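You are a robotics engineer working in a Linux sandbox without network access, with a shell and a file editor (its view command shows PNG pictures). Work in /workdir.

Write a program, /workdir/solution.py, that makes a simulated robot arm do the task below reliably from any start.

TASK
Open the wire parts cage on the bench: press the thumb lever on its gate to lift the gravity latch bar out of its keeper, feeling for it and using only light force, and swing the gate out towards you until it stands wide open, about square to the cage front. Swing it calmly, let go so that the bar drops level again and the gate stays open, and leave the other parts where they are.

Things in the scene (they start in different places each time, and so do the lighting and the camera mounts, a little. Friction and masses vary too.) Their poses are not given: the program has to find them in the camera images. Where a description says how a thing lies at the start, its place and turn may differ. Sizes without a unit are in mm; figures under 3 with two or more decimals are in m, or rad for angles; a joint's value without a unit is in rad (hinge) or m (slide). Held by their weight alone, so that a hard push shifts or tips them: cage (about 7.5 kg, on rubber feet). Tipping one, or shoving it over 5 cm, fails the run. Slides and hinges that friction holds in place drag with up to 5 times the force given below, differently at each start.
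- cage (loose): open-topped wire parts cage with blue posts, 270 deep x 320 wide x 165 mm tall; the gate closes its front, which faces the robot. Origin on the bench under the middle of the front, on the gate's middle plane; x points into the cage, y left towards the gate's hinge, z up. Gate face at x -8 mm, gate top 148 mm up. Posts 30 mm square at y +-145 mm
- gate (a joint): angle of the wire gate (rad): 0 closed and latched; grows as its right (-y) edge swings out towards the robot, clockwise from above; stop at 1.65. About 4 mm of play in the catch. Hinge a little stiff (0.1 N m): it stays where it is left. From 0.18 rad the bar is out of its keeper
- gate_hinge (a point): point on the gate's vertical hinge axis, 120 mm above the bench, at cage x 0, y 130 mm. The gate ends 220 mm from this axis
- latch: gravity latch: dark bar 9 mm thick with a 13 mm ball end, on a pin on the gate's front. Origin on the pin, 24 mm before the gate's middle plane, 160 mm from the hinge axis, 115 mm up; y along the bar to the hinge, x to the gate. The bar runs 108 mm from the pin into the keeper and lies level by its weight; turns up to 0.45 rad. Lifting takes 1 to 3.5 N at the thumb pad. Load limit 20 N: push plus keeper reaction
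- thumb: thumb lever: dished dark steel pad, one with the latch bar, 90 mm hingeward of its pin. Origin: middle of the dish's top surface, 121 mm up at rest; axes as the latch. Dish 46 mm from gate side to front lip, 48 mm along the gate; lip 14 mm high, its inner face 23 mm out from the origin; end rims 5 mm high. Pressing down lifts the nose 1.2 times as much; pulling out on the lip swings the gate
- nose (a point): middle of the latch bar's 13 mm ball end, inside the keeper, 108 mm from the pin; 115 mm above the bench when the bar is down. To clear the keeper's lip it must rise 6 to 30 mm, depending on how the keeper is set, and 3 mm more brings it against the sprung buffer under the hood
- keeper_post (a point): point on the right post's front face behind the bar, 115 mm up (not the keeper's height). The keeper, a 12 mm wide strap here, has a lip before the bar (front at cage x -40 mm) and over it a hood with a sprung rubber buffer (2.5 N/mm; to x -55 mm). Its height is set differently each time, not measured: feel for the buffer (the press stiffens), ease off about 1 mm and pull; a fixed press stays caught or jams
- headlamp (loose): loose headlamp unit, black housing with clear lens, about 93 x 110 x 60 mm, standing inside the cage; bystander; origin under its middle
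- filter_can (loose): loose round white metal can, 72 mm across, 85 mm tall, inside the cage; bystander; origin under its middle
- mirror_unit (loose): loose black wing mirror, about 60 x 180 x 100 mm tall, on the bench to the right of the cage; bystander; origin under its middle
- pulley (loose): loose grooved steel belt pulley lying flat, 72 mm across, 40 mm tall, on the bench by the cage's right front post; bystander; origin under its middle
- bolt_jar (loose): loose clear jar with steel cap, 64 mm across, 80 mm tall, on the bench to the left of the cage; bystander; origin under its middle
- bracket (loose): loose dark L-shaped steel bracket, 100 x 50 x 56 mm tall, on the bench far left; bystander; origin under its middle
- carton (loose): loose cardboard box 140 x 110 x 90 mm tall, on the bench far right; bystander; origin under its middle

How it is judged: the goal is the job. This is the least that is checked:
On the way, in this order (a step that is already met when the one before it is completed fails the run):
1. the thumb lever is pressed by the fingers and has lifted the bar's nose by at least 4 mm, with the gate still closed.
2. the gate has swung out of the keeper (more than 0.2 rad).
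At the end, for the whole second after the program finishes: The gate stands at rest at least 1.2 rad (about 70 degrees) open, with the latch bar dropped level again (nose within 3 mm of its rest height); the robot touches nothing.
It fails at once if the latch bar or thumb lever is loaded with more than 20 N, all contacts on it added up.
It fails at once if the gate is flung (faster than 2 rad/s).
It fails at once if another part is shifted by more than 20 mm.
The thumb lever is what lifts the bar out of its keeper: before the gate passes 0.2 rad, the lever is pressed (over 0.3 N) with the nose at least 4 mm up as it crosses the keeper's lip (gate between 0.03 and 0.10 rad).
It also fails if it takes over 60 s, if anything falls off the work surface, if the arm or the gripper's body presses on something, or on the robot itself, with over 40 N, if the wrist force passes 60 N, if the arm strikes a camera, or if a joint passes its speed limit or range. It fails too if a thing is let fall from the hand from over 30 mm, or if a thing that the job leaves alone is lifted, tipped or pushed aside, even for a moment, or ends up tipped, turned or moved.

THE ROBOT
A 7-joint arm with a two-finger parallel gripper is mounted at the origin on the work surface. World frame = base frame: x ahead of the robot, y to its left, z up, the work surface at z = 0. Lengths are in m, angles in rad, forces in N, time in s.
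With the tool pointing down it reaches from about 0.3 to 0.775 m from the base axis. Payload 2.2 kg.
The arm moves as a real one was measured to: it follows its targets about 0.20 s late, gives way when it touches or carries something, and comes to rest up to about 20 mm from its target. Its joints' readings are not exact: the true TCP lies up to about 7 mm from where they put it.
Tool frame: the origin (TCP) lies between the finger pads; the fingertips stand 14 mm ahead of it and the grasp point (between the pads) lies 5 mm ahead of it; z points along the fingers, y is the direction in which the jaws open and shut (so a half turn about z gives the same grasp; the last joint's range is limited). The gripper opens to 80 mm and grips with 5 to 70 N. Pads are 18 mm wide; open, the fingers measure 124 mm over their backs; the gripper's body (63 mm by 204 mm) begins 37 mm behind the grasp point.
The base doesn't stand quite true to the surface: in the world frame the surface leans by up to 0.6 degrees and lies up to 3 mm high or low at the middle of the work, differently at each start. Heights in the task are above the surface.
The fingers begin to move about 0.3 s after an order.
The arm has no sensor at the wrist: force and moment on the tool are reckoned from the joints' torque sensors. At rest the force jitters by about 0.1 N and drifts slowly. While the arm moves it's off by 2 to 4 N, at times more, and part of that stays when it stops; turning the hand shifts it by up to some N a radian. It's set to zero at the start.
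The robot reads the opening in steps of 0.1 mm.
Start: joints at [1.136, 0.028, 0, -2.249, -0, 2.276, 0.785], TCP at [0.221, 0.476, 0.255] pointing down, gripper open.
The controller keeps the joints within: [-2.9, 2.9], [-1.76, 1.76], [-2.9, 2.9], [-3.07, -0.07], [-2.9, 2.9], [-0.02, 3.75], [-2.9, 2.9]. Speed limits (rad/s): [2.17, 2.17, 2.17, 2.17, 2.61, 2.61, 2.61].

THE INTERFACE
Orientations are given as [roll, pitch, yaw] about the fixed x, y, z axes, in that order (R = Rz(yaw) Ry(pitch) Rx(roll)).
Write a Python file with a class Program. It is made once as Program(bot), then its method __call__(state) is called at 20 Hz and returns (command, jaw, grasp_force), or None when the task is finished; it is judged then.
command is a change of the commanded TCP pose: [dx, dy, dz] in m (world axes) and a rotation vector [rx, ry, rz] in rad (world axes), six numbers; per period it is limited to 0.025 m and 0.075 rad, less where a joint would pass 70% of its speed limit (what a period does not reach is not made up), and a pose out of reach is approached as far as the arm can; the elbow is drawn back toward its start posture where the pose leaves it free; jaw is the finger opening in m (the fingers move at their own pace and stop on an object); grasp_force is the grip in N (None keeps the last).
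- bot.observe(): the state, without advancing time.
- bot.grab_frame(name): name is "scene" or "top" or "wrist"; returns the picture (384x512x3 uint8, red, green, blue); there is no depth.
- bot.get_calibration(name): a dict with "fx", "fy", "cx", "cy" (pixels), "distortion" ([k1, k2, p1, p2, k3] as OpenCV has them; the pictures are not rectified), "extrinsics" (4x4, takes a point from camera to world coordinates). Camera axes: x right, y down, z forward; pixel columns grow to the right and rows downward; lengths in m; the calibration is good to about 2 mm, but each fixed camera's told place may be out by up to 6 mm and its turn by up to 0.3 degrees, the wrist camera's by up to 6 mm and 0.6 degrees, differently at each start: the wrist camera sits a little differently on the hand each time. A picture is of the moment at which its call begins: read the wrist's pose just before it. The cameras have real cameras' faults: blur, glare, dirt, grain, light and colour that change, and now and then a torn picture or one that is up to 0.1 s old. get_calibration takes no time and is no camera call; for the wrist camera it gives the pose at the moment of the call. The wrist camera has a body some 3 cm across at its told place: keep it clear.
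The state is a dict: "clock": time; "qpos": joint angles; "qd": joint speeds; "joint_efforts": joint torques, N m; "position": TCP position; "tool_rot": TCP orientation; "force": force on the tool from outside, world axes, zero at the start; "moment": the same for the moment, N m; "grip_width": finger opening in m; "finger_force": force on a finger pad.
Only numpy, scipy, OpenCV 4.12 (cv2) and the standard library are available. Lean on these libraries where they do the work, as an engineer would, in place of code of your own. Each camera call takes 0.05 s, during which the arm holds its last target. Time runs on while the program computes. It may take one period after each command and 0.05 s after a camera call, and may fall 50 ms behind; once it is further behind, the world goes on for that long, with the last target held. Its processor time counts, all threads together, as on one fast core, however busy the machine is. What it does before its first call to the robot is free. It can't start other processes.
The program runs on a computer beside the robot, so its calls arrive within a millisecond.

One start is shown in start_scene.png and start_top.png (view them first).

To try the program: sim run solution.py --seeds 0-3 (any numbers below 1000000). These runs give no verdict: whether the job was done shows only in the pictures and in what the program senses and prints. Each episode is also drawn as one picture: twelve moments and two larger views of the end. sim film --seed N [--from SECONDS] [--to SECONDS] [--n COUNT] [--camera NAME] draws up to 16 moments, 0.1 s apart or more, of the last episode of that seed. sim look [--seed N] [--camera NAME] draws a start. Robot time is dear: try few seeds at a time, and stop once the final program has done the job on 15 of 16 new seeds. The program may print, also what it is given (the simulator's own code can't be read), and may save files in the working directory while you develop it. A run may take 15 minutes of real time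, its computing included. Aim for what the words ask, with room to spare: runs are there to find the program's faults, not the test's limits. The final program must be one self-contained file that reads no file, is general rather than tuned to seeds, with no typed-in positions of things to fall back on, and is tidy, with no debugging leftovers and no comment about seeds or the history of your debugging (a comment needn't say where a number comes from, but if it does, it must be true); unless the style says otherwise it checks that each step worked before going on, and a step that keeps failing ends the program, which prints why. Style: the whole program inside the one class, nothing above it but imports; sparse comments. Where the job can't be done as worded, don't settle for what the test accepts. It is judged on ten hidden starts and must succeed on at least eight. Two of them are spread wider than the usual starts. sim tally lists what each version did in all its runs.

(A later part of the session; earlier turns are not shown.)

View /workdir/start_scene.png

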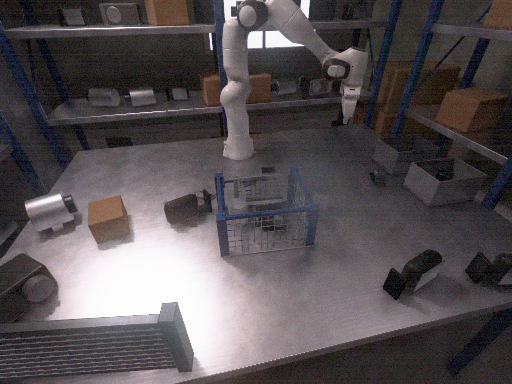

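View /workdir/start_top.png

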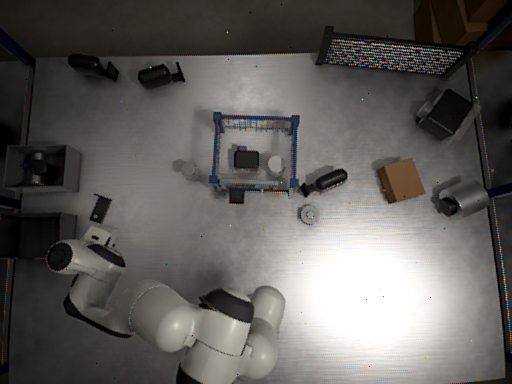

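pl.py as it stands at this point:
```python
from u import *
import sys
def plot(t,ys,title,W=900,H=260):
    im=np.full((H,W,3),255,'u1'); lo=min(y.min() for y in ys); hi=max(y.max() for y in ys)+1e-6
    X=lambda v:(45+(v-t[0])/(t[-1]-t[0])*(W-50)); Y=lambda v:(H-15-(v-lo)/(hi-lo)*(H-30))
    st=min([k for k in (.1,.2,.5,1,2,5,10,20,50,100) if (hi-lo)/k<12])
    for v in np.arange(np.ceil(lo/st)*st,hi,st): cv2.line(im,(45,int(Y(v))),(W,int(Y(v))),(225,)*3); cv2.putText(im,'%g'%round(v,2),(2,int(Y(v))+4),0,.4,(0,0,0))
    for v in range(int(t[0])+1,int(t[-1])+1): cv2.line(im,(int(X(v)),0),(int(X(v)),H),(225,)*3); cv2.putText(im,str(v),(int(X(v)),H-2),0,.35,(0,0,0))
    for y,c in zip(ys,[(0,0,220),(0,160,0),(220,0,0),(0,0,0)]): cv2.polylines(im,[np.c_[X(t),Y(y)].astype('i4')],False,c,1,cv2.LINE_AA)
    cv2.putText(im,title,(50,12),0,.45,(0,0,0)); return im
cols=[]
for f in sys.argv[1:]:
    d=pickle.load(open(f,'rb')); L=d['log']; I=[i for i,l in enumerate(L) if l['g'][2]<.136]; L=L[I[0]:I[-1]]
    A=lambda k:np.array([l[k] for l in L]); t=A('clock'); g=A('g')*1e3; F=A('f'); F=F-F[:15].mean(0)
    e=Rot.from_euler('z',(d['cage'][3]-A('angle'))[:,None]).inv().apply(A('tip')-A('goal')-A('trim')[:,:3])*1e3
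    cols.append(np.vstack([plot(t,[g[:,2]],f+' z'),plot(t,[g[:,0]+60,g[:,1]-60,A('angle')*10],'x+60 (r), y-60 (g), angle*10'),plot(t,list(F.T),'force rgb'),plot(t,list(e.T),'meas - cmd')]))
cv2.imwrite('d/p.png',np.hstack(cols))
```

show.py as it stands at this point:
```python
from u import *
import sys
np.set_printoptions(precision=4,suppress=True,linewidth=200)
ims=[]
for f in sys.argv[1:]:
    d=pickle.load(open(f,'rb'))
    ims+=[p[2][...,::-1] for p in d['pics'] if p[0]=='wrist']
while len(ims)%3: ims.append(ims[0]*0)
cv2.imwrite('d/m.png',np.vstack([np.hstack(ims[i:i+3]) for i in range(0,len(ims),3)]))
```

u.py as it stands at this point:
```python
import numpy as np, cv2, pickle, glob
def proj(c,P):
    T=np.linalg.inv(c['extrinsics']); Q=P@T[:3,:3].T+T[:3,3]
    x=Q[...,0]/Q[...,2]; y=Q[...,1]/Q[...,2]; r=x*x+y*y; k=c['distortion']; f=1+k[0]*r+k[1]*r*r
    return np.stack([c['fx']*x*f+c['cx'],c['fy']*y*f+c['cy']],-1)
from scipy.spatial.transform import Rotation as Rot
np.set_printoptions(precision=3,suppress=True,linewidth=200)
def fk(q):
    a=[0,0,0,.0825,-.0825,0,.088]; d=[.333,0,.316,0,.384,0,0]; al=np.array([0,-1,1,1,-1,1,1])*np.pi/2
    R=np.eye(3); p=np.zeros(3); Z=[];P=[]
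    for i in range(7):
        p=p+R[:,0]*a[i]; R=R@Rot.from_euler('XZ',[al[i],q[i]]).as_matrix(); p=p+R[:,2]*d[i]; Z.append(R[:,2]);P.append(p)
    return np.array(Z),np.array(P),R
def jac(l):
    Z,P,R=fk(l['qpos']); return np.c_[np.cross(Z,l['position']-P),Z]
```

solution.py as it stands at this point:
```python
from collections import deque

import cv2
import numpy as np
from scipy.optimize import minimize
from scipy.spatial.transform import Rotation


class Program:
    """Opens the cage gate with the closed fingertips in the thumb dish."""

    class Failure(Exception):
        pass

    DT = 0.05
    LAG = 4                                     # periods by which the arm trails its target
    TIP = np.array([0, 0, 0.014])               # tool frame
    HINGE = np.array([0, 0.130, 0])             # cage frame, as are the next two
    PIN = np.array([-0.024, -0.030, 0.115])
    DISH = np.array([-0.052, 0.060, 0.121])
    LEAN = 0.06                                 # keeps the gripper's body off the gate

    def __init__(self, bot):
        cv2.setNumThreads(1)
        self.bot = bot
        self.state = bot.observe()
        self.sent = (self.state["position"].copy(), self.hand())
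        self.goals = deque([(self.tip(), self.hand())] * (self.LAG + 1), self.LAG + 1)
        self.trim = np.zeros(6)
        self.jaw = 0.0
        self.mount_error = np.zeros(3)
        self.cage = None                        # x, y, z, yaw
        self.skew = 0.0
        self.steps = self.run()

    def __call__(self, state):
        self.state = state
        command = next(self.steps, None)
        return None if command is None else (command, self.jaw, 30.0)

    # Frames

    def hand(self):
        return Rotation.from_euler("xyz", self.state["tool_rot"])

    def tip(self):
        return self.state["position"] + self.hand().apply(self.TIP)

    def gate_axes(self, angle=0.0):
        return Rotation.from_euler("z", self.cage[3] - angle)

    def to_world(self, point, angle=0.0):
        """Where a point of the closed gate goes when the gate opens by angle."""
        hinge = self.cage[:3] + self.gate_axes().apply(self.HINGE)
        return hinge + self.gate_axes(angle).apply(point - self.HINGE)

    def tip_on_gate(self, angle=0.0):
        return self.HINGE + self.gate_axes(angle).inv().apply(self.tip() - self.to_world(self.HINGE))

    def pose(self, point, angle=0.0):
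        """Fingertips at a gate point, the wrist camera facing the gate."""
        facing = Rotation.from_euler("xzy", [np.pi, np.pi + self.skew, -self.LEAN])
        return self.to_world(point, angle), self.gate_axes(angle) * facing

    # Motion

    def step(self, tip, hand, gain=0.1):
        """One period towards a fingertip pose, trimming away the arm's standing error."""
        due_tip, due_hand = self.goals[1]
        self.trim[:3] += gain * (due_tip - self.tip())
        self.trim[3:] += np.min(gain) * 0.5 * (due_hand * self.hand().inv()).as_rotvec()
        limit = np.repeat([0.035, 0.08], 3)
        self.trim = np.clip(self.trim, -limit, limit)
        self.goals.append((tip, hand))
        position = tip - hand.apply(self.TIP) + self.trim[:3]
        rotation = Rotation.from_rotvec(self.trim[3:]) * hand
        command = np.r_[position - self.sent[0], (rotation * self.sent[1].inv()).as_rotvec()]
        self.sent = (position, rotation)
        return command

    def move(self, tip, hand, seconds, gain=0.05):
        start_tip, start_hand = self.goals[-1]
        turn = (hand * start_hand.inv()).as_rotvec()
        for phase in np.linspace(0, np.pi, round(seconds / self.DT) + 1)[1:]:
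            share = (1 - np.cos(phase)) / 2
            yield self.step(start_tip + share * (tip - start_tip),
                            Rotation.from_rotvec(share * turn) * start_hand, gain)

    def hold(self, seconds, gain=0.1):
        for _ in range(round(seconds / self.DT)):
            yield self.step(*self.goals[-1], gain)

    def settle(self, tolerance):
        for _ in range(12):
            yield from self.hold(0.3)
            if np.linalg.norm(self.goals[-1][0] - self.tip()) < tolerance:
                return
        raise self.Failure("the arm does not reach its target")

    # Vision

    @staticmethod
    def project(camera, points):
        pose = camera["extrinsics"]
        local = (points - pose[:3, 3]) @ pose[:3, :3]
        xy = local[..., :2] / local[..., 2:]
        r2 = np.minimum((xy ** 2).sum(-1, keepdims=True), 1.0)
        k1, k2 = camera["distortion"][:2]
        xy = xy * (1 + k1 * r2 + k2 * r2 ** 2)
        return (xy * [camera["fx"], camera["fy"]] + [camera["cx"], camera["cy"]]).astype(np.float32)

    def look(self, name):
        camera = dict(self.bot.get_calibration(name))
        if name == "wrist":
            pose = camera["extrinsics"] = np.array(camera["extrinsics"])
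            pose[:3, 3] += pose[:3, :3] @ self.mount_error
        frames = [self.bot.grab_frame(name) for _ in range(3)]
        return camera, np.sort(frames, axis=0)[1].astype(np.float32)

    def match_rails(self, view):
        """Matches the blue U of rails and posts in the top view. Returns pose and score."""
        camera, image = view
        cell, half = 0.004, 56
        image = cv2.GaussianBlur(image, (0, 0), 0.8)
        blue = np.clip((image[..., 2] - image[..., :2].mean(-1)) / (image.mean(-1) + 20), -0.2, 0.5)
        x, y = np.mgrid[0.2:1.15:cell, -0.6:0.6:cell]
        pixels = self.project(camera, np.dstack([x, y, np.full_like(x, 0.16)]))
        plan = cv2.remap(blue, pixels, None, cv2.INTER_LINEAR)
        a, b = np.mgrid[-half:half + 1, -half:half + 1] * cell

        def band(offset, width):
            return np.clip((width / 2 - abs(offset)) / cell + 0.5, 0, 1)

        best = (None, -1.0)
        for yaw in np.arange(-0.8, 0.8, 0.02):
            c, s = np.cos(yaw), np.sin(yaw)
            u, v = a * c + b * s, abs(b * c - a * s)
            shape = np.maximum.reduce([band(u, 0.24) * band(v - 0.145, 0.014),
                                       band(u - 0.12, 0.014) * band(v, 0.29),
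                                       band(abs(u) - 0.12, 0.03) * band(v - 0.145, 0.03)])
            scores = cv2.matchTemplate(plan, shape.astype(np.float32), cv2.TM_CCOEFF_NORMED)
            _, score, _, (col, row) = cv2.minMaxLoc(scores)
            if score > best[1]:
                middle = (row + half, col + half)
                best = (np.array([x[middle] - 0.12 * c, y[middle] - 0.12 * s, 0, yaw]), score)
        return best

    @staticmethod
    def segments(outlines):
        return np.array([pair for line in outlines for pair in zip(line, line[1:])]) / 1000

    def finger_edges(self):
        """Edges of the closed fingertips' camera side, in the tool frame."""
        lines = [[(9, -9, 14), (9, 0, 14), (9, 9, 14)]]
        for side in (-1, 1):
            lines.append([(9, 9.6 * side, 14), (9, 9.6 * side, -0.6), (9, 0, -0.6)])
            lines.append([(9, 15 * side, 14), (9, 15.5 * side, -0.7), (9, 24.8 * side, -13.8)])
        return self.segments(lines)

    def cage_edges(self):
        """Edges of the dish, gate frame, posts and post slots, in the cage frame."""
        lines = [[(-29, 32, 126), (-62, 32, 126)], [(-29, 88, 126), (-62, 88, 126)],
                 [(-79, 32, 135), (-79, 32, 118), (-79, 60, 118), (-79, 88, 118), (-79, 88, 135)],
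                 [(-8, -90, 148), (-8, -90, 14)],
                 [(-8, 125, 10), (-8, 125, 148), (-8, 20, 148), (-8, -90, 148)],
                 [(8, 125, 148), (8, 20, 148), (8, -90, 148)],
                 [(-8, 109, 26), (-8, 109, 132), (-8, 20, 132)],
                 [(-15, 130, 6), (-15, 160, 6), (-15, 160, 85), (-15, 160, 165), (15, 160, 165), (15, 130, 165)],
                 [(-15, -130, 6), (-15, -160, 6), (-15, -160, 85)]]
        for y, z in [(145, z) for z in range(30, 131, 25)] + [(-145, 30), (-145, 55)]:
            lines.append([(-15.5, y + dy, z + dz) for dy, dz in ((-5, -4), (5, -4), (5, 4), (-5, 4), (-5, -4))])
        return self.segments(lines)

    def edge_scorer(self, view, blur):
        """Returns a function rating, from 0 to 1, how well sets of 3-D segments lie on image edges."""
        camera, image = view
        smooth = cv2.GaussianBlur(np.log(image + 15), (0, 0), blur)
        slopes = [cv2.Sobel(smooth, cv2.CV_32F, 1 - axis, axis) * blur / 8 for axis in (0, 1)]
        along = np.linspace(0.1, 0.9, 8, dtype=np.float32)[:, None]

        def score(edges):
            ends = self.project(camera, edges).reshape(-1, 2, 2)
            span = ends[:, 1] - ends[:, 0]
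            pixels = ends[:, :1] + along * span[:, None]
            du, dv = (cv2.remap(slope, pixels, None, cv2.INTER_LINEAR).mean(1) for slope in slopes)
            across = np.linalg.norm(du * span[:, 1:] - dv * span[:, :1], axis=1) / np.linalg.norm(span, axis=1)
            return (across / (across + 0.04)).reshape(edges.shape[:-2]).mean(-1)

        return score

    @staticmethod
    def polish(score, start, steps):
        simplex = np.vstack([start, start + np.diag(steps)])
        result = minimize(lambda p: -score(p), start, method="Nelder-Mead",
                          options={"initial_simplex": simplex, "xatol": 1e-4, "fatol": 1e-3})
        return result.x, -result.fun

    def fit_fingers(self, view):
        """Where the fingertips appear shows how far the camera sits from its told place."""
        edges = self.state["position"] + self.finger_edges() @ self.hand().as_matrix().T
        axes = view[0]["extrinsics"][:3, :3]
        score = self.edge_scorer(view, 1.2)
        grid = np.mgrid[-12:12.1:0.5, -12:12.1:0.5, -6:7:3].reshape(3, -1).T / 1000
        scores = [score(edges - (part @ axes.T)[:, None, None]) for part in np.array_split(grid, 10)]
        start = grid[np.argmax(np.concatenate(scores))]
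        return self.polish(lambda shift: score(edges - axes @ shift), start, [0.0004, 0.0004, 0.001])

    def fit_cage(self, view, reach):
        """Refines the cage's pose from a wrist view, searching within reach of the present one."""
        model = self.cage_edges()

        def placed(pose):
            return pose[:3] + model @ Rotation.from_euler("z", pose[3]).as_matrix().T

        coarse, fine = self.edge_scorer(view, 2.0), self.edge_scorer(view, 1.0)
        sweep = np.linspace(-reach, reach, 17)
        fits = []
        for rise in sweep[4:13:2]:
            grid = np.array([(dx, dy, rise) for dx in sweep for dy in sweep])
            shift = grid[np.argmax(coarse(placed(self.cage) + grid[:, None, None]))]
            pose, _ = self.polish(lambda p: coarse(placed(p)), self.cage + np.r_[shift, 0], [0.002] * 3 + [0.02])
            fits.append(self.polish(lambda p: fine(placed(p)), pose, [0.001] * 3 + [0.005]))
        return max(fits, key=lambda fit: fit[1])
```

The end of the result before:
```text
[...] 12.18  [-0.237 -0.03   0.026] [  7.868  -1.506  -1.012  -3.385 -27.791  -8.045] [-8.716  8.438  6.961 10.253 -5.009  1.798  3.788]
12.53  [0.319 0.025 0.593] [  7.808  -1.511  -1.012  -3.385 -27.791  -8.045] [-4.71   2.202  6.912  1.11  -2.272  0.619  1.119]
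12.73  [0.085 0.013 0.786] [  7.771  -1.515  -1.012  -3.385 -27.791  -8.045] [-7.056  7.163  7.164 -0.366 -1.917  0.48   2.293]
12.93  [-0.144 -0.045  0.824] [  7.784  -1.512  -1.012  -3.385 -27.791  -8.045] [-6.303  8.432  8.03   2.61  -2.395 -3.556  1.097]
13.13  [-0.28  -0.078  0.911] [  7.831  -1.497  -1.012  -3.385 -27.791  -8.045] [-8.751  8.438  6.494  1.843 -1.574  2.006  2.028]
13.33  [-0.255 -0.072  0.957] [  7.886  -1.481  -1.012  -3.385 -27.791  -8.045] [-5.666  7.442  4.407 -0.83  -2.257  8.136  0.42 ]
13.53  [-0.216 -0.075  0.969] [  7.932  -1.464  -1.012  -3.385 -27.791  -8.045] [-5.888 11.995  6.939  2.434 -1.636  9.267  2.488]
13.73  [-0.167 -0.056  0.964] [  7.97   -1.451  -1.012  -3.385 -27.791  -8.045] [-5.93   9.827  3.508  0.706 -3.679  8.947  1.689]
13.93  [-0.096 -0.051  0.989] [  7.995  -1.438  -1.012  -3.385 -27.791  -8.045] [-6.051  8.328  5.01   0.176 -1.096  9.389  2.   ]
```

```bash
cd /workdir; python3 - <<'E'
s=open('solution.py').read()
s=s.replace('''    HINGE = np.array([0, 0.130, 0])             # cage frame, as are the next two
    PIN = np.array([-0.024, -0.030, 0.115])
    DISH = np.array([-0.052, 0.060, 0.121])
    LEAN = 0.06                                 # keeps the gripper's body off the gate
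''','''    HINGE = np.array([0, 0.130, 0])             # cage frame
    DISH = np.array([-0.052, 0.060, 0.121])     # cage frame, gate closed
    OUT = np.array([-1.0, 0, 0])
    UP = np.array([0, 0, 1.0])
    LEAN = 0.12                                 # keeps the gripper's body off gate and post
    CLEAR = 0.26                                # gate angle with the bar well out of the keeper
    OPEN = 1.55
''')
s=s.replace('''        self.jaw = 0.0
''','''        self.error = np.zeros(3)
        self.forces = deque([self.state["force"]], 6)
''').replace("(command, self.jaw, 30.0)","(command, 0.0, 30.0)")
s=s.replace('''        self.skew = 0.0
''','''        self.skew = 0.0
        self.angle = 0.0
        self.lip_x = None                       # fingertips' x on the gate when against the lip
        self.pad_z = None                       # fingertips' height when on the resting pad
''')
s=s.replace('''        self.state = state
''','''        self.state = state
        self.forces.append(state["force"])
''')
s=s.replace('''        self.trim[:3] += gain * (due_tip - self.tip())
''','''        error = due_tip - self.tip()
        self.trim[:3] += np.multiply(gain, error + self.LAG * (error - self.error))
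        self.error = error
''').replace("np.min(gain) * 0.5 *","np.min(gain) * 0.3 *").replace("def hold(self, seconds, gain=0.1)","def hold(self, seconds, gain=0.2)").replace("def step(self, tip, hand, gain=0.1)","def step(self, tip, hand, gain)")
s=s.replace('''    def gate_axes(''','''    def force(self):
        return np.mean(self.forces, axis=0)

    def gate_axes(''')
s=s.replace('''    def pose(self''','''    def pulled_angle(self):
        """The gate angle that puts the dish's lip against the fingertips."""
        x, y, _ = self.tip_on_gate() - self.HINGE
        return np.arctan2(y, -x) + np.arccos(min(-self.lip_x / np.hypot(x, y), 1.0))

    def pose(self''')
s=s.replace('''    # Vision
''','''    def feel(self, what, start, direction, free, reach, gain):
        """Creeps from a gate point until the fingertips, after at least free travel, stall.

        The arm is soft, so a stall shows a touch at about 1 N, below the noise of the force reading.
        """
        stride, window = 0.00025, 6
        rest, travel = self.force(), []
        for count in range(1, round((reach + 0.02) / stride)):
            yield self.step(*self.pose(start + count * stride * direction), gain)
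            travel.append((self.tip_on_gate() - start) @ direction)
            if count > window and travel[-1 - window] > free:
                if travel[-1] - travel[-1 - window] < 0.3 * window * stride:
                    return self.tip_on_gate()
            push = (rest - self.force()) @ self.gate_axes().apply(direction)
            if push > 9 or count * stride - travel[-1] > 0.02:
                raise self.Failure(f"blocked while feeling for the {what}")
            if travel[-1] > reach:
                break
        raise self.Failure(f"did not feel the {what}")

    def rebase(self, point, angle=0.0):
        """Takes a gate point as the present goal without changing the command."""
        tip, hand = self.to_world(point, angle), self.goals[-1][1]
        self.trim[:3] += self.goals[-1][0] - tip
        self.goals.extend([(tip, hand)] * self.goals.maxlen)
        self.error = tip - self.tip()

    # Vision
''')
s+='''
    def fit_gate(self, view):
        """Gate angle and lever tilt from a wrist view of the dish."""
        raise NotImplementedError

    # Task

    def run(self):
        try:
            yield from self.locate()
            hook = yield from self.unlatch()
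            yield from self.swing(hook)
            yield from self.let_go()
            self.look("wrist"); self.look("top")
        except self.Failure as reason:
            print(f"Stopped: {reason}.")

    def locate(self):
        self.cage, _ = self.match_rails(self.look("top"))
        x, y, _ = self.to_world(self.DISH)
        self.skew = min(0.0, np.arctan2(y, x) - self.cage[3] + 0.3)
        yield from self.move(*self.pose(np.array([-0.08, 0.02, 0.26])), 3.5, 0)
        yield from self.hold(0.3, 0)
        yield from self.settle(0.005)
        yield from self.hold(0.3, 0)
        self.mount_error, _ = self.fit_fingers(self.look("wrist"))
        self.cage, _ = self.fit_cage(self.look("wrist"), 0.028)
        yield from self.move(*self.pose(self.DISH + 0.04 * self.UP), 1.5)
        yield from self.settle(0.003)
        yield from self.hold(0.3, 0)
        self.cage, _ = self.fit_cage(self.look("wrist"), 0.008)

    def unlatch(self):
        point = self.DISH + 0.007 * self.UP
        yield from self.move(*self.pose(point), 1.2)
        yield from self.settle(0.0015)
        self.lip_x = (yield from self.feel("lip", point, self.OUT, 0.006, 0.022, (0, 0, 0.25)))[0]
        point[0] = self.lip_x
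        self.rebase(point)
        point[0] += 0.002
        yield from self.move(*self.pose(point), 0.2, 0.2)
        yield from self.settle(0.0008)
        self.pad_z = (yield from self.feel("pad", point, -self.UP, 0.001, 0.014, (0.05, 0.05, 0)))[2]
        point[2] = self.pad_z
        self.rebase(point)
        point = yield from self.feel("buffer", point, -self.UP, 0.004, 0.032, (0.05, 0.05, 0))
        print("felt", self.lip_x, self.pad_z, point, self.state["clock"])
        self.rebase(point)
        while self.tip_on_gate()[2] < point[2] + 0.0004:
            self.trim[2] += 0.0003
            yield self.step(*self.pose(point), 0)
        point[2] += 0.001
        self.rebase(point)
        yield from self.hold(0.4, (0, 0, 0.25))
        self.look("wrist")
        rest = self.force()
        while self.pulled_angle() < self.CLEAR:
            point[0] = max(point[0] - 0.0002, self.lip_x)
            self.angle += 0.003 if self.pulled_angle() < 0.13 else 0.006
            yield self.step(*self.pose(point, self.angle), (0.03, 0.03, 0.3))
            if self.drag(rest) > 9 or self.angle > self.pulled_angle() + 0.25:
                raise self.Failure("the bar stays caught")
        return point

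    def drag(self, rest):
        """Force against the swing, over a resting reading."""
        tangent = np.cross(self.tip() - self.to_world(self.HINGE), self.UP)
        return (rest - self.force()) @ tangent / np.linalg.norm(tangent)

    def swing(self, hook):
        seat = np.array([self.lip_x, hook[1] + 0.002, self.pad_z - 0.001])
        start, rate = self.angle, 0.12
        while self.pulled_angle() < self.OPEN:
            rate = min(rate + 0.01, 0.28, 0.04 + self.OPEN - self.pulled_angle())
            self.angle += rate * self.DT
            share = min((self.angle - start) / 0.35, 1.0)
            yield self.step(*self.pose(hook + share * (seat - hook), self.angle), (0.04, 0.04, 0.2))
            if self.angle > self.pulled_angle() + 0.3:
                raise self.Failure("the gate is blocked")
        yield from self.hold(0.3, 0)
        self.look("wrist")

    def let_go(self):
        self.angle = self.pulled_angle()
        print("pulled", self.angle)
        point = self.tip_on_gate(self.angle)
        point[0] += 0.006
        point[2] = self.pad_z + 0.005
        yield from self.move(*self.pose(point, self.angle), 0.8, 0.15)
        yield from self.settle(0.002)
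        yield from self.move(*self.pose(self.DISH + 0.06 * self.UP, self.angle), 1.5)
        yield from self.settle(0.004)
        yield from self.hold(0.3, 0)
'''
open('solution.py','w').write(s)
E
cat > go.sh <<'E'
cat solution.py dbg.txt > probe.py && sim run probe.py --seeds $1; python3 pl.py $(ls -tr d/s_*|tail -2); python3 show.py $(ls -tr d/s_*|tail -2)
E
sh go.sh 0-1
```

View /workdir/d/p.png

View /workdir/d/m.png

```text
seed 0: ran (39.55 s, 0.25 s of it while the program computed)
  peaks (forces smoothed over 0.04 s; joint_speed as a share of its limit): {'wrist_N': 11.28, 'joint_speed': 0.55}
  printed:
    rails [586.4  16.2   0.  200. ] 0.87
    fingers [-1.4 -6.2  2.7] 0.81
    cage [588.    9.    2.5 193.2] 0.65 t 4.925
    cage [584.   12.    3.2 182.6] 0.46 t 7.4
    felt -0.06525845378865831 0.12321624550532148 [-0.0634486   0.0591181   0.10211112] 21.95
    pulled 1.5665310461292274
    d/s_15910193.pkl
seed 1: ran (41.78 s, 0.33 s of it while the program computed)
  peaks (forces smoothed over 0.04 s; joint_speed as a share of its limit): {'wrist_N': 10.0, 'joint_speed': 0.46}
  printed:
    rails [ 604.6  128.     0.  -100. ] 0.79
    fingers [ 4.7 -4.7  3.3] 0.82
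    cage [ 6.224e+02  1.153e+02  6.000e-01 -1.059e+02] 0.67 t 4.9417
    cage [ 619.2  117.6   -2.1 -115.9] 0.47 t 8.35
    felt -0.0666211317864938 0.12540180793924627 [-0.06562413  0.05974419  0.1128875 ] 23.825
    pulled 1.5685587986465848
    d/s_15911150.pkl
seed 0 drawn, picture: /workdir/pics/film_9_0.png
seed 1 drawn, picture: /workdir/pics/film_9_1.png
2 run
```

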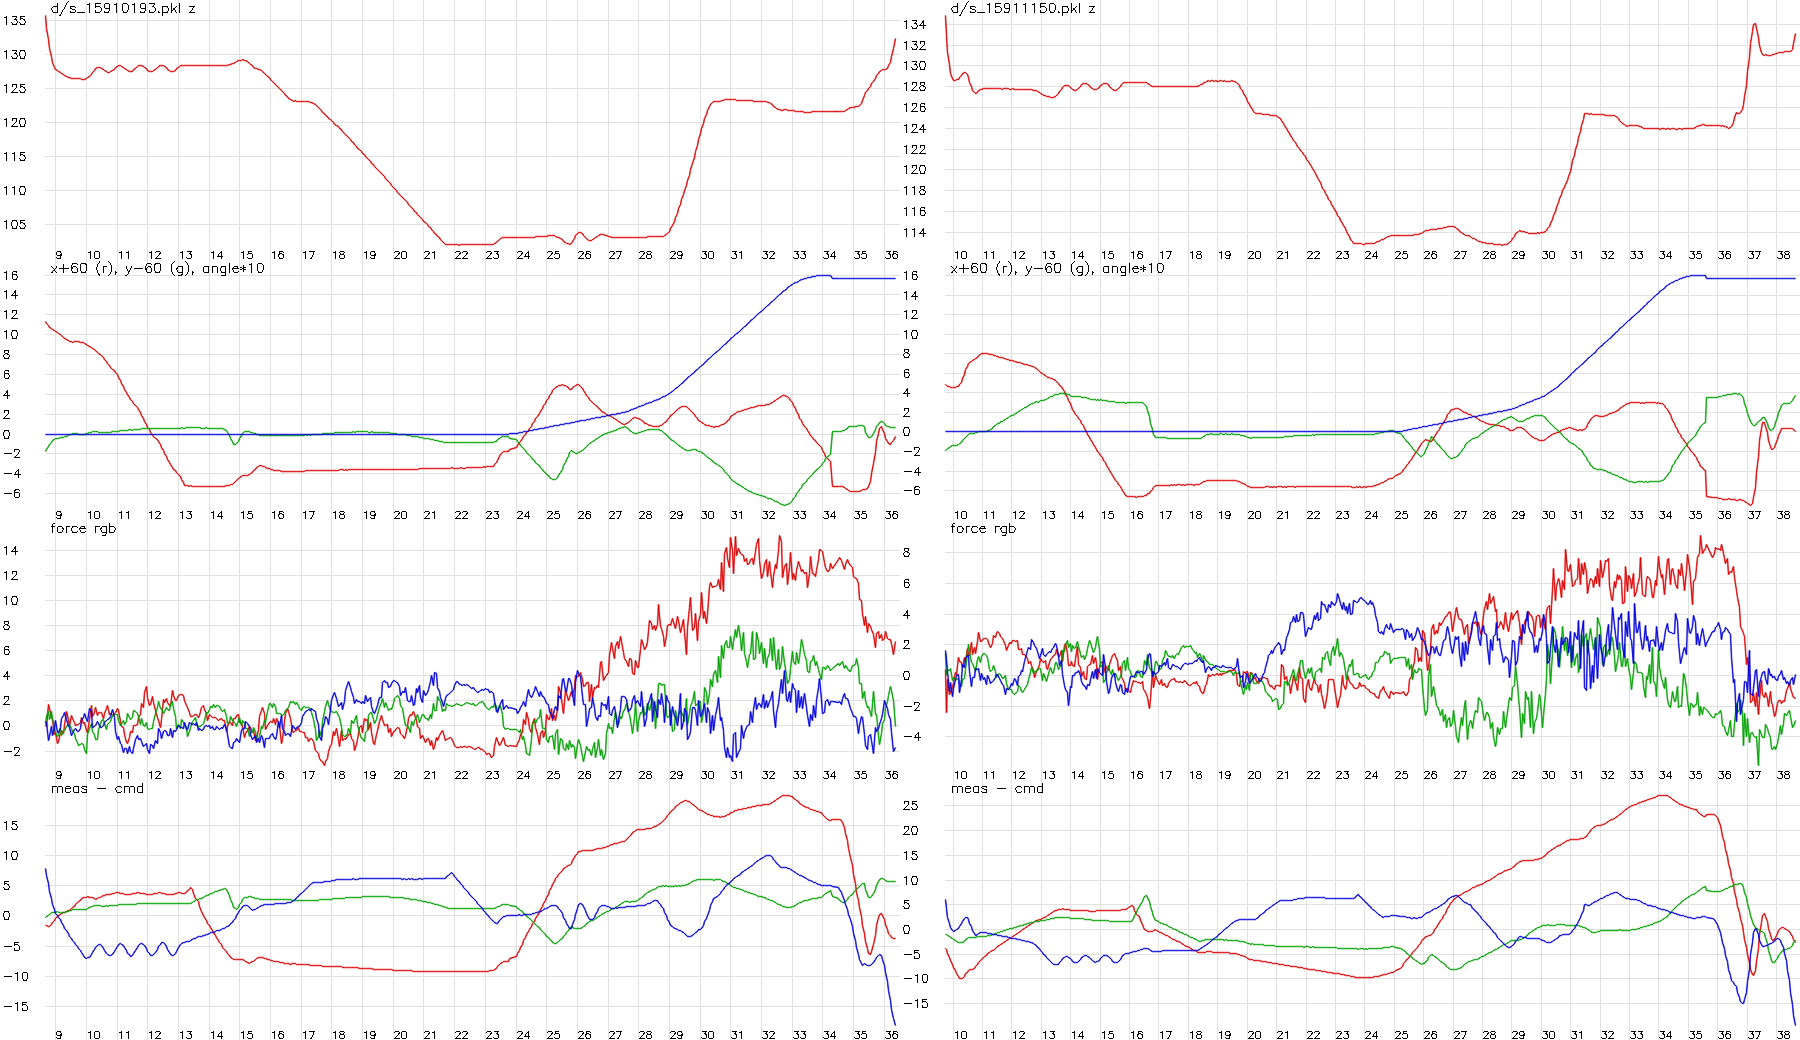

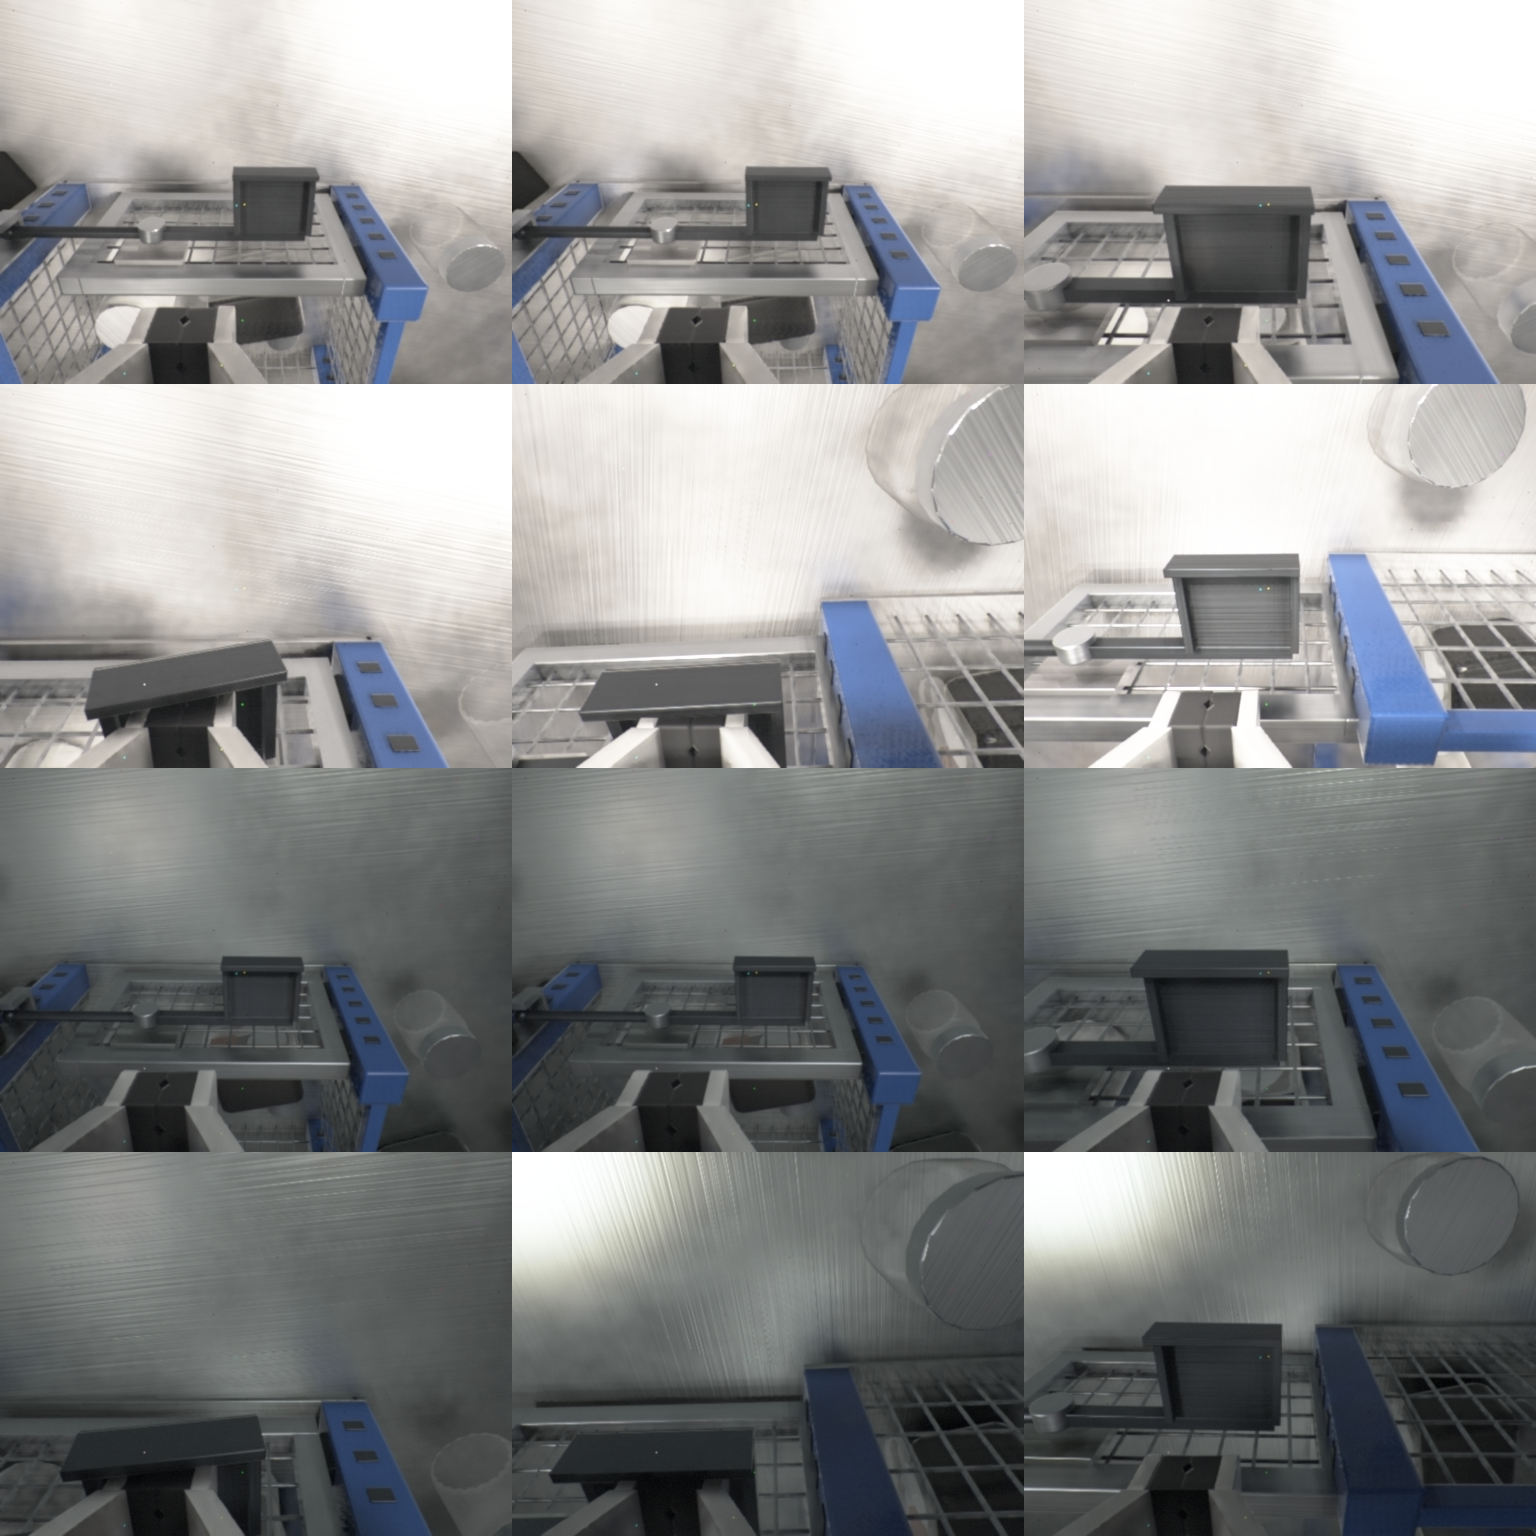

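```bash
cd /workdir; python3 - <<'E'
s=open('solution.py').read()
def cut(a,b,new):
    global s
    i=s.index(a); j=s.index(b,i) if b else len(s); s=s[:i]+new+s[j:]
s=s.replace("error + self.LAG * (error - self.error)","error + 2 * (error - self.error)").replace("[0.035, 0.08]","[0.05, 0.08]").replace("OPEN = 1.55","OPEN = 1.53")
s=s.replace('''    HINGE = np.array([0, 0.130, 0])             # cage frame
    DISH = np.array([-0.052, 0.060, 0.121])     # cage frame, gate closed
''','''    HINGE = np.array([0, 0.130, 0])             # gate points: cage frame with the gate closed
    PIN = np.array([-0.024, -0.030, 0.115])
    DISH = np.array([-0.052, 0.060, 0.121])
''')
s=s.replace("free, reach, gain):","free, reach, window, gain):").replace("stride, window = 0.00025, 6","stride = 0.00025").replace("< 0.3 * window","< 0.4 * window").replace("if push > 9 or","if push > 10 or")
s=s.replace('''after at least free travel, stall.

        The arm is soft, so a stall shows a touch at about 1 N, below the noise of the force reading.''','''after free travel, stall over window periods.

        The arm is soft, so a stall shows a light touch more clearly than the force reading does.''')
cut("    def cage_edges","    def edge_scorer",'''    def lip_edges(self):
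        return self.segments([[(-79, 32, 135), (-79, 32, 118), (-79, 60, 118), (-79, 88, 118), (-79, 88, 135)]])

    def gate_edges(self):
        lines = [[(-29, 32, 126), (-62, 32, 126)], [(-29, 88, 126), (-62, 88, 126)],
                 [(-8, 125, 14), (-8, 125, 148), (-8, 20, 148), (-8, -90, 148), (-8, -90, 14)],
                 [(8, 125, 148), (8, 20, 148), (8, -90, 148)],
                 [(-8, 109, 30), (-8, 109, 132), (-8, 20, 132)]]
        return np.vstack([self.lip_edges(), self.segments(lines)])

    def cage_edges(self):
        lines = [[(-15, 130, 6), (-15, 160, 6), (-15, 160, 85), (-15, 160, 165), (15, 160, 165), (15, 130, 165)],
                 [(-15, -130, 6), (-15, -160, 6), (-15, -160, 85)]]
        slot = [(-5, -4), (5, -4), (5, 4), (-5, 4), (-5, -4)]
        for y, z in [(145, z) for z in range(30, 131, 25)] + [(-145, 30), (-145, 55)]:
            lines.append([(-15.5, y + dy, z + dz) for dy, dz in slot])
        return np.vstack([self.gate_edges(), self.segments(lines)])

''')
cut("    def fit_cage",None,'''    def fit_pose(self, view, model, guess, reach):
        """Refines a model's x, y, z and yaw, searching within reach of the guess."""
        def placed(pose):
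            return pose[:3] + model @ Rotation.from_euler("z", pose[3]).as_matrix().T

        coarse, fine = self.edge_scorer(view, 2.0), self.edge_scorer(view, 1.0)
        sweep = np.linspace(-reach, reach, 21)
        fits = []
        for rise in sweep[4:17:2]:
            grid = np.array([(dx, dy, rise) for dx in sweep for dy in sweep])
            shift = grid[np.argmax(coarse(placed(guess) + grid[:, None, None]))]
            pose, _ = self.polish(lambda p: coarse(placed(p)), guess + np.r_[shift, 0], [0.002] * 3 + [0.02])
            fits.append(self.polish(lambda p: fine(placed(p)), pose, [0.001] * 3 + [0.005]))
        return max(fits, key=lambda fit: fit[1])

    def fit_cage(self, view, reach):
        return self.fit_pose(view, self.cage_edges(), self.cage, reach)

    def fit_gate_angle(self, view):
        guess = np.r_[self.to_world(self.DISH, self.angle), self.cage[3] - self.angle]
        pose, quality = self.fit_pose(view, self.gate_edges() - self.DISH, guess, 0.012)
        return self.cage[3] - pose[3], quality

    def fit_lever_tilt(self, view):
        score = self.edge_scorer(view, 1.5)
        grid = np.mgrid[0:1, -8:8.1:0.5, -10:10.1:0.5].reshape(3, -1).T / 1000
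        fits = []
        for tilt in np.arange(-0.04, 0.45, 0.01):
            edges = self.PIN + (self.lip_edges() - self.PIN) @ Rotation.from_euler("x", -tilt).as_matrix().T
            trials = edges + grid[:, None, None]
            fits.append((tilt, score(self.to_world(trials.reshape(-1, 3), self.angle).reshape(trials.shape)).max()))
        return max(fits, key=lambda fit: fit[1])

    def measure(self, what, camera, least_quality, fit, *args):
        """Stands still and fits fresh pictures until the fit is good enough."""
        for _ in range(3):
            yield from self.hold(0.25, 0)
            value, quality = fit(self.look(camera), *args)
            if quality >= least_quality:
                return value
        raise self.Failure(f"cannot make out the {what}")

    # Task

    def run(self):
        try:
            yield from self.locate()
            yield from self.enter_dish()
            hook = yield from self.unlatch()
            yield from self.swing(hook)
            yield from self.let_go()
            yield from self.confirm()
        except self.Failure as reason:
            print(f"Stopped: {reason}.")
            if self.cage is not None and self.tip_on_gate()[2] < self.DISH[2] + 0.03:
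                yield from self.let_go()

    def locate(self):
        self.cage = yield from self.measure("cage", "top", 0.4, self.match_rails)
        x, y, _ = self.to_world(self.DISH)
        self.skew = min(0.0, np.arctan2(y, x) - self.cage[3] + 0.3)     # keeps the last joint in range
        yield from self.move(*self.pose(self.DISH + [-0.028, -0.04, 0.14]), 3.3, 0)
        yield from self.hold(0.3, 0)
        yield from self.settle(0.006)
        self.mount_error = yield from self.measure("fingertips", "wrist", 0.5, self.fit_fingers)
        self.cage = yield from self.measure("cage front", "wrist", 0.42, self.fit_cage, 0.028)
        yield from self.move(*self.pose(self.DISH + 0.04 * self.UP), 1.4)
        yield from self.settle(0.005)
        self.cage = yield from self.measure("thumb lever", "wrist", 0.28, self.fit_cage, 0.01)

    def enter_dish(self):
        """Lowers the fingertips into the dish and feels its lip, then its floor."""
        point = self.DISH + [-0.001, -0.001, 0.009]
        yield from self.move(*self.pose(point), 1.1)
        yield from self.settle(0.002)
        self.lip_x = (yield from self.feel("lip", point, self.OUT, 0.006, 0.022, 6, (0, 0.05, 0.2)))[0]
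        point[0] = self.lip_x
        self.rebase(point)
        point[0] += 0.0025
        yield from self.move(*self.pose(point), 0.2, 0.2)
        yield from self.settle(0.0013)
        self.pad_z = (yield from self.feel("pad", point, -self.UP, 0.0015, 0.017, 4, (0.05, 0.05, 0)))[2]

    def unlatch(self):
        """Returns the gate point at which the fingertips hold the freed gate."""
        start = np.array([self.lip_x + 0.002, self.tip_on_gate()[1], self.pad_z])
        for ease in (0.001, 0.0005, 0.0016):
            hook = yield from self.press(start)
            yield from self.ease_off(hook, ease)
            hook[2] += ease
            if (yield from self.pull_clear(hook)):
                return np.r_[self.lip_x, hook[1:]]
            self.angle = 0.0
            start[2] = hook[2] + 0.004
            yield from self.move(*self.pose(start), 1.0, 0.15)
            yield from self.settle(0.002)
        raise self.Failure("the bar stays caught in its keeper")

    def press(self, point):
        """Presses until the bar meets the buffer, and checks that the lever has tilted."""
        for _ in range(2):
            self.rebase(point)
            point = yield from self.feel("buffer", point, -self.UP, 0.0025, 0.032, 12, (0.03, 0.03, 0))
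            if (yield from self.measure("pressed lever", "wrist", 0.3, self.fit_lever_tilt)) > 0.045:
                return point
            self.pad_z = point[2]
        raise self.Failure("the lever does not go down")

    def ease_off(self, point, ease):
        """Winds the command up through the joints' friction until the fingertips begin to rise."""
        self.rebase(point)
        for _ in range(60):
            if self.tip_on_gate()[2] > point[2] + 0.3 * ease:
                return
            self.trim[2] += 0.0003
            yield self.step(*self.pose(point), 0)
        raise self.Failure("the fingers do not ease off")

    def pull_clear(self, hook):
        """Draws the bar out of the keeper at a steady press depth. Returns whether it came out."""
        point, rest = hook.copy(), self.force()
        self.rebase(point)
        while (pulled := self.pulled_angle()) < self.CLEAR:
            in_keeper = pulled < 0.12
            point[0] = max(point[0] - 0.0003, self.lip_x)
            self.angle += self.DT * (0.04 if in_keeper else 0.12)
            yield self.step(*self.pose(point, self.angle), (0.03, 0.03, 0.28))
            tangent = np.cross(self.tip() - self.to_world(self.HINGE), self.UP)
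            drag = (rest - self.force()) @ tangent / np.linalg.norm(tangent)
            if (in_keeper and drag > 9.5) or self.angle > pulled + 0.22:
                return False
        return True

    def swing(self, hook):
        """Swings the gate open while letting the lever up.

        The fingertips creep hingeward along the lip, so that their friction helps the swing.
        """
        start, rate = self.angle, 0.12
        recent = deque([0.0], 25)
        while (pulled := self.pulled_angle()) < self.OPEN and pulled > recent[0] + 0.005:
            recent.append(pulled)
            rate = min(rate + 0.01, 0.28, 0.06 + self.OPEN - pulled)
            self.angle += rate * self.DT
            swung = self.angle - start
            point = np.array([hook[0], hook[1] + np.interp(swung, [0, 0.45, 1.25], [0, 0.005, 0.009]),
                              np.interp(swung, [0, 0.45], [hook[2], self.pad_z - 0.002])])
            yield self.step(*self.pose(point, self.angle), (0.06, 0.06, 0.15))
            if self.angle > pulled + 0.25:
                raise self.Failure("the gate is blocked")
        yield from self.hold(0.3, 0)

    def let_go(self):
        """Backs off the lip, then lifts out of the dish."""
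        if self.lip_x is not None:
            self.angle = max(self.pulled_angle(), 0.0)
        point = self.tip_on_gate(self.angle) + [0.005, -0.004, 0.004]
        yield from self.move(*self.pose(point, self.angle), 0.8, 0.12)
        yield from self.hold(0.8, 0.15)
        yield from self.move(*self.pose(self.DISH + 0.06 * self.UP, self.angle), 1.5)
        yield from self.hold(0.4, 0.1)

    def confirm(self):
        self.angle = yield from self.measure("open gate", "wrist", 0.4, self.fit_gate_angle)
        if self.angle < 1.35:
            raise self.Failure(f"the gate stands only {self.angle:.2f} rad open")
        tilt = yield from self.measure("released lever", "wrist", 0.3, self.fit_lever_tilt)
        if tilt > 0.045:
            raise self.Failure("the latch bar has not dropped level")
        print(f"The gate stands {np.degrees(self.angle):.0f} degrees open with the bar level.")
''')
open('solution.py','w').write(s)
d=open('dbg.txt').read()
d=d.replace("    def __call__","""    def fit_gate_angle(s,v):
        r=super().fit_gate_angle(v); print('gate',np.round(r,3),'pulled',round(s.angle,3)); return r
    def fit_lever_tilt(s,v):
        r=super().fit_lever_tilt(v); print('tilt',np.round(r,2),'lip %.1f pad %.1f'%(s.lip_x*1e3,s.pad_z*1e3),(s.tip_on_gate(s.angle)*1e3).round(1),'t',s.state['clock']); return r
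    def pull_clear(s,h):
        n=len(s.log); f0=s.force(); r=yield from super().pull_clear(h)
        L=[l for l in s.log[n:] if l['pulled']<.12]; z=np.array([l['g'][2]-h[2] for l in L if l['pulled']>0]+[0])*1e3
        dr=np.convolve([s.gate_axes(l['angle']).inv().apply(l['force']-f0)@[.73,-.68,0] for l in L],np.ones(6)/6)
        print('pull',r,'z err %.2f %.2f drag %.1f'%(z.min(),z.max(),dr.max()),'lag %.2f'%max(l['angle']-l['pulled'] for l in s.log[n:]),'t',s.state['clock']); return r
    def __call__""").replace("angle=s.angle,","angle=s.angle,pulled=s.pulled_angle() if s.lip_x else 0,").replace("Core=Program","np.set_printoptions(suppress=True)\nCore=Program")
open('dbg.txt','w').write(d)
E
cat > t3.py <<'E'
from u import *
from solution import Program
import time
for f in sorted(glob.glob('d/s_*'))[-2:]:
    d=pickle.load(open(f,'rb')); P=Program.__new__(Program); P.cage=d['cage']; V=[(p[1],p[2].astype('f')) for p in d['pics']]
    t=time.process_time();P.angle=0; print(P.fit_lever_tilt(V[3]),P.fit_lever_tilt(V[4])); P.angle=1.567; r=P.fit_gate_angle(V[6]); P.angle=r[0]; print(r,P.fit_lever_tilt(V[6]),time.process_time()-t)
    print(P.fit_cage(V[2],.028),P.fit_cage(V[3],.01)); P.angle=1.1; print('wrong',P.fit_gate_angle(V[6])); P.cage=P.cage+[0,.06,0,0]; print(P.fit_cage(V[2],.028)[1],P.fit_cage(V[3],.01)[1])
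E
python3 t3.py && sh go.sh 1-4
```

View /workdir/d/p.png

```text
(np.float64(0.010000000000000009), np.float32(0.8713339)) (np.float64(0.2800000000000001), np.float32(0.8363418))
(np.float64(1.5504539189735624), np.float64(0.6039265394210815)) (np.float64(-0.04), np.float32(0.84385264)) 1.3128099
(array([0.588, 0.009, 0.002, 0.193]), np.float64(0.6524671316146851)) (array([0.584, 0.012, 0.003, 0.182]), np.float64(0.4642140567302704))
wrong (np.float64(1.054987590982197), np.float64(0.32903173565864563))
0.4756087064743042 0.27419212460517883
(np.float64(0.02000000000000001), np.float32(0.8846332)) (np.float64(0.17000000000000004), np.float32(0.7714611))
(np.float64(1.5726890911640141), np.float64(0.6337360739707947)) (np.float64(-0.019999999999999997), np.float32(0.8817514)) 1.3124541869999993
(array([ 0.624,  0.115, -0.003, -0.107]), np.float64(0.6744768619537354)) (array([ 0.619,  0.118, -0.002, -0.116]), np.float64(0.4727092683315277))
wrong (np.float64(1.055123915840206), np.float64(0.38925784826278687))
0.3659391701221466 0.26437243819236755
seed 1: ran (40.08 s, 0.88 s of it while the program computed)
  peaks (forces smoothed over 0.04 s; joint_speed as a share of its limit): {'wrist_N': 9.6, 'joint_speed': 0.49}
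  printed:
    rails [ 604.6  128.     0.  -100. ] 0.79
    fingers [ 4.7 -4.7  3.3] 0.82
    cage [ 624.4  116.    -3.3 -109.2] 0.67 t 5.0083
    cage [ 618.2  118.3   -0.4 -114.2] 0.47 t 7.3167
    tilt [0.17 0.82] lip -65.9 pad 123.7 [-63.6  59.3 111.1] t 21.0417
    pull True z err -1.02 0.40 drag 6.0 lag 0.12 t 28.9667
    gate [1.557 0.61 ] pulled 1.557
    tilt [-0.04  0.89] lip -65.9 pad 123.7 [-52.   59.3 181.3] t 38.4667
    The gate stands 89 degrees open with the bar level.
    d/s_16064483.pkl
seed 2: ran (27.9 s, 0.6 s of it while the program computed)
  peaks (forces smoothed over 0.04 s; joint_speed as a share of its limit): {'wrist_N': 19.52, 'joint_speed': 0.57}
  printed:
    rails [576.4 -41.6   0.   80. ] 0.81
    fingers [ 0.4 -6.6 -2.1] 0.73
    cage [565.3 -41.  -10.8  64.4] 0.56 t 5.0667
    cage [564.2 -46.6 -14.7  62.5] 0.33 t 7.4083
    Stopped: blocked while feeling for the buffer.
    d/s_16036802.pkl
seed 3: ran (22.57 s, 0.52 s of it while the program computed)
  peaks (forces smoothed over 0.04 s; joint_speed as a share of its limit): {'wrist_N': 6.0, 'joint_speed': 0.59}
  printed:
    rails [510.1 -25.7   0.  320. ] 0.72
    fingers [ 0.2 -2.1  6. ] 0.77
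    cage [510.4 -23.4 -18.3 308.6] 0.6 t 5.0167
    cage [525.4 -15.1 -11.7 346.8] 0.4 t 7.6333
    Stopped: did not feel the lip.
    d/s_16030131.pkl
seed 4: ran (40.92 s, 0.97 s of it while the program computed)
  peaks (forces smoothed over 0.04 s; joint_speed as a share of its limit): {'wrist_N': 8.23, 'joint_speed': 0.49}
  printed:
    rails [ 610.4   43.8    0.  -200. ] 0.83
    fingers [ 0.7  0.  -2.3] 0.84
    cage [ 618.8   36.3    5.1 -226. ] 0.67 t 5.025
    cage [ 616.    39.8    3.5 -220.6] 0.48 t 7.3667
    tilt [0.22 0.83] lip -65.8 pad 122.8 [-63.3  58.7 105.3] t 22.2083
    pull True z err -0.86 0.41 drag 6.0 lag 0.10 t 29.8333
    gate [1.555 0.639] pulled 1.557
    tilt [-0.04  0.83] lip -65.8 pad 122.8 [-51.9  59.1 181.6] t 39.2917
    The gate stands 89 degrees open with the bar level.
    d/s_16062768.pkl
seed 1 drawn, picture: /workdir/pics/film_13_1.png
seed 2 drawn, picture: /workdir/pics/film_13_2.png
seed 3 drawn, picture: /workdir/pics/film_13_3.png
seed 4 drawn, picture: /workdir/pics/film_13_4.png
4 run
```

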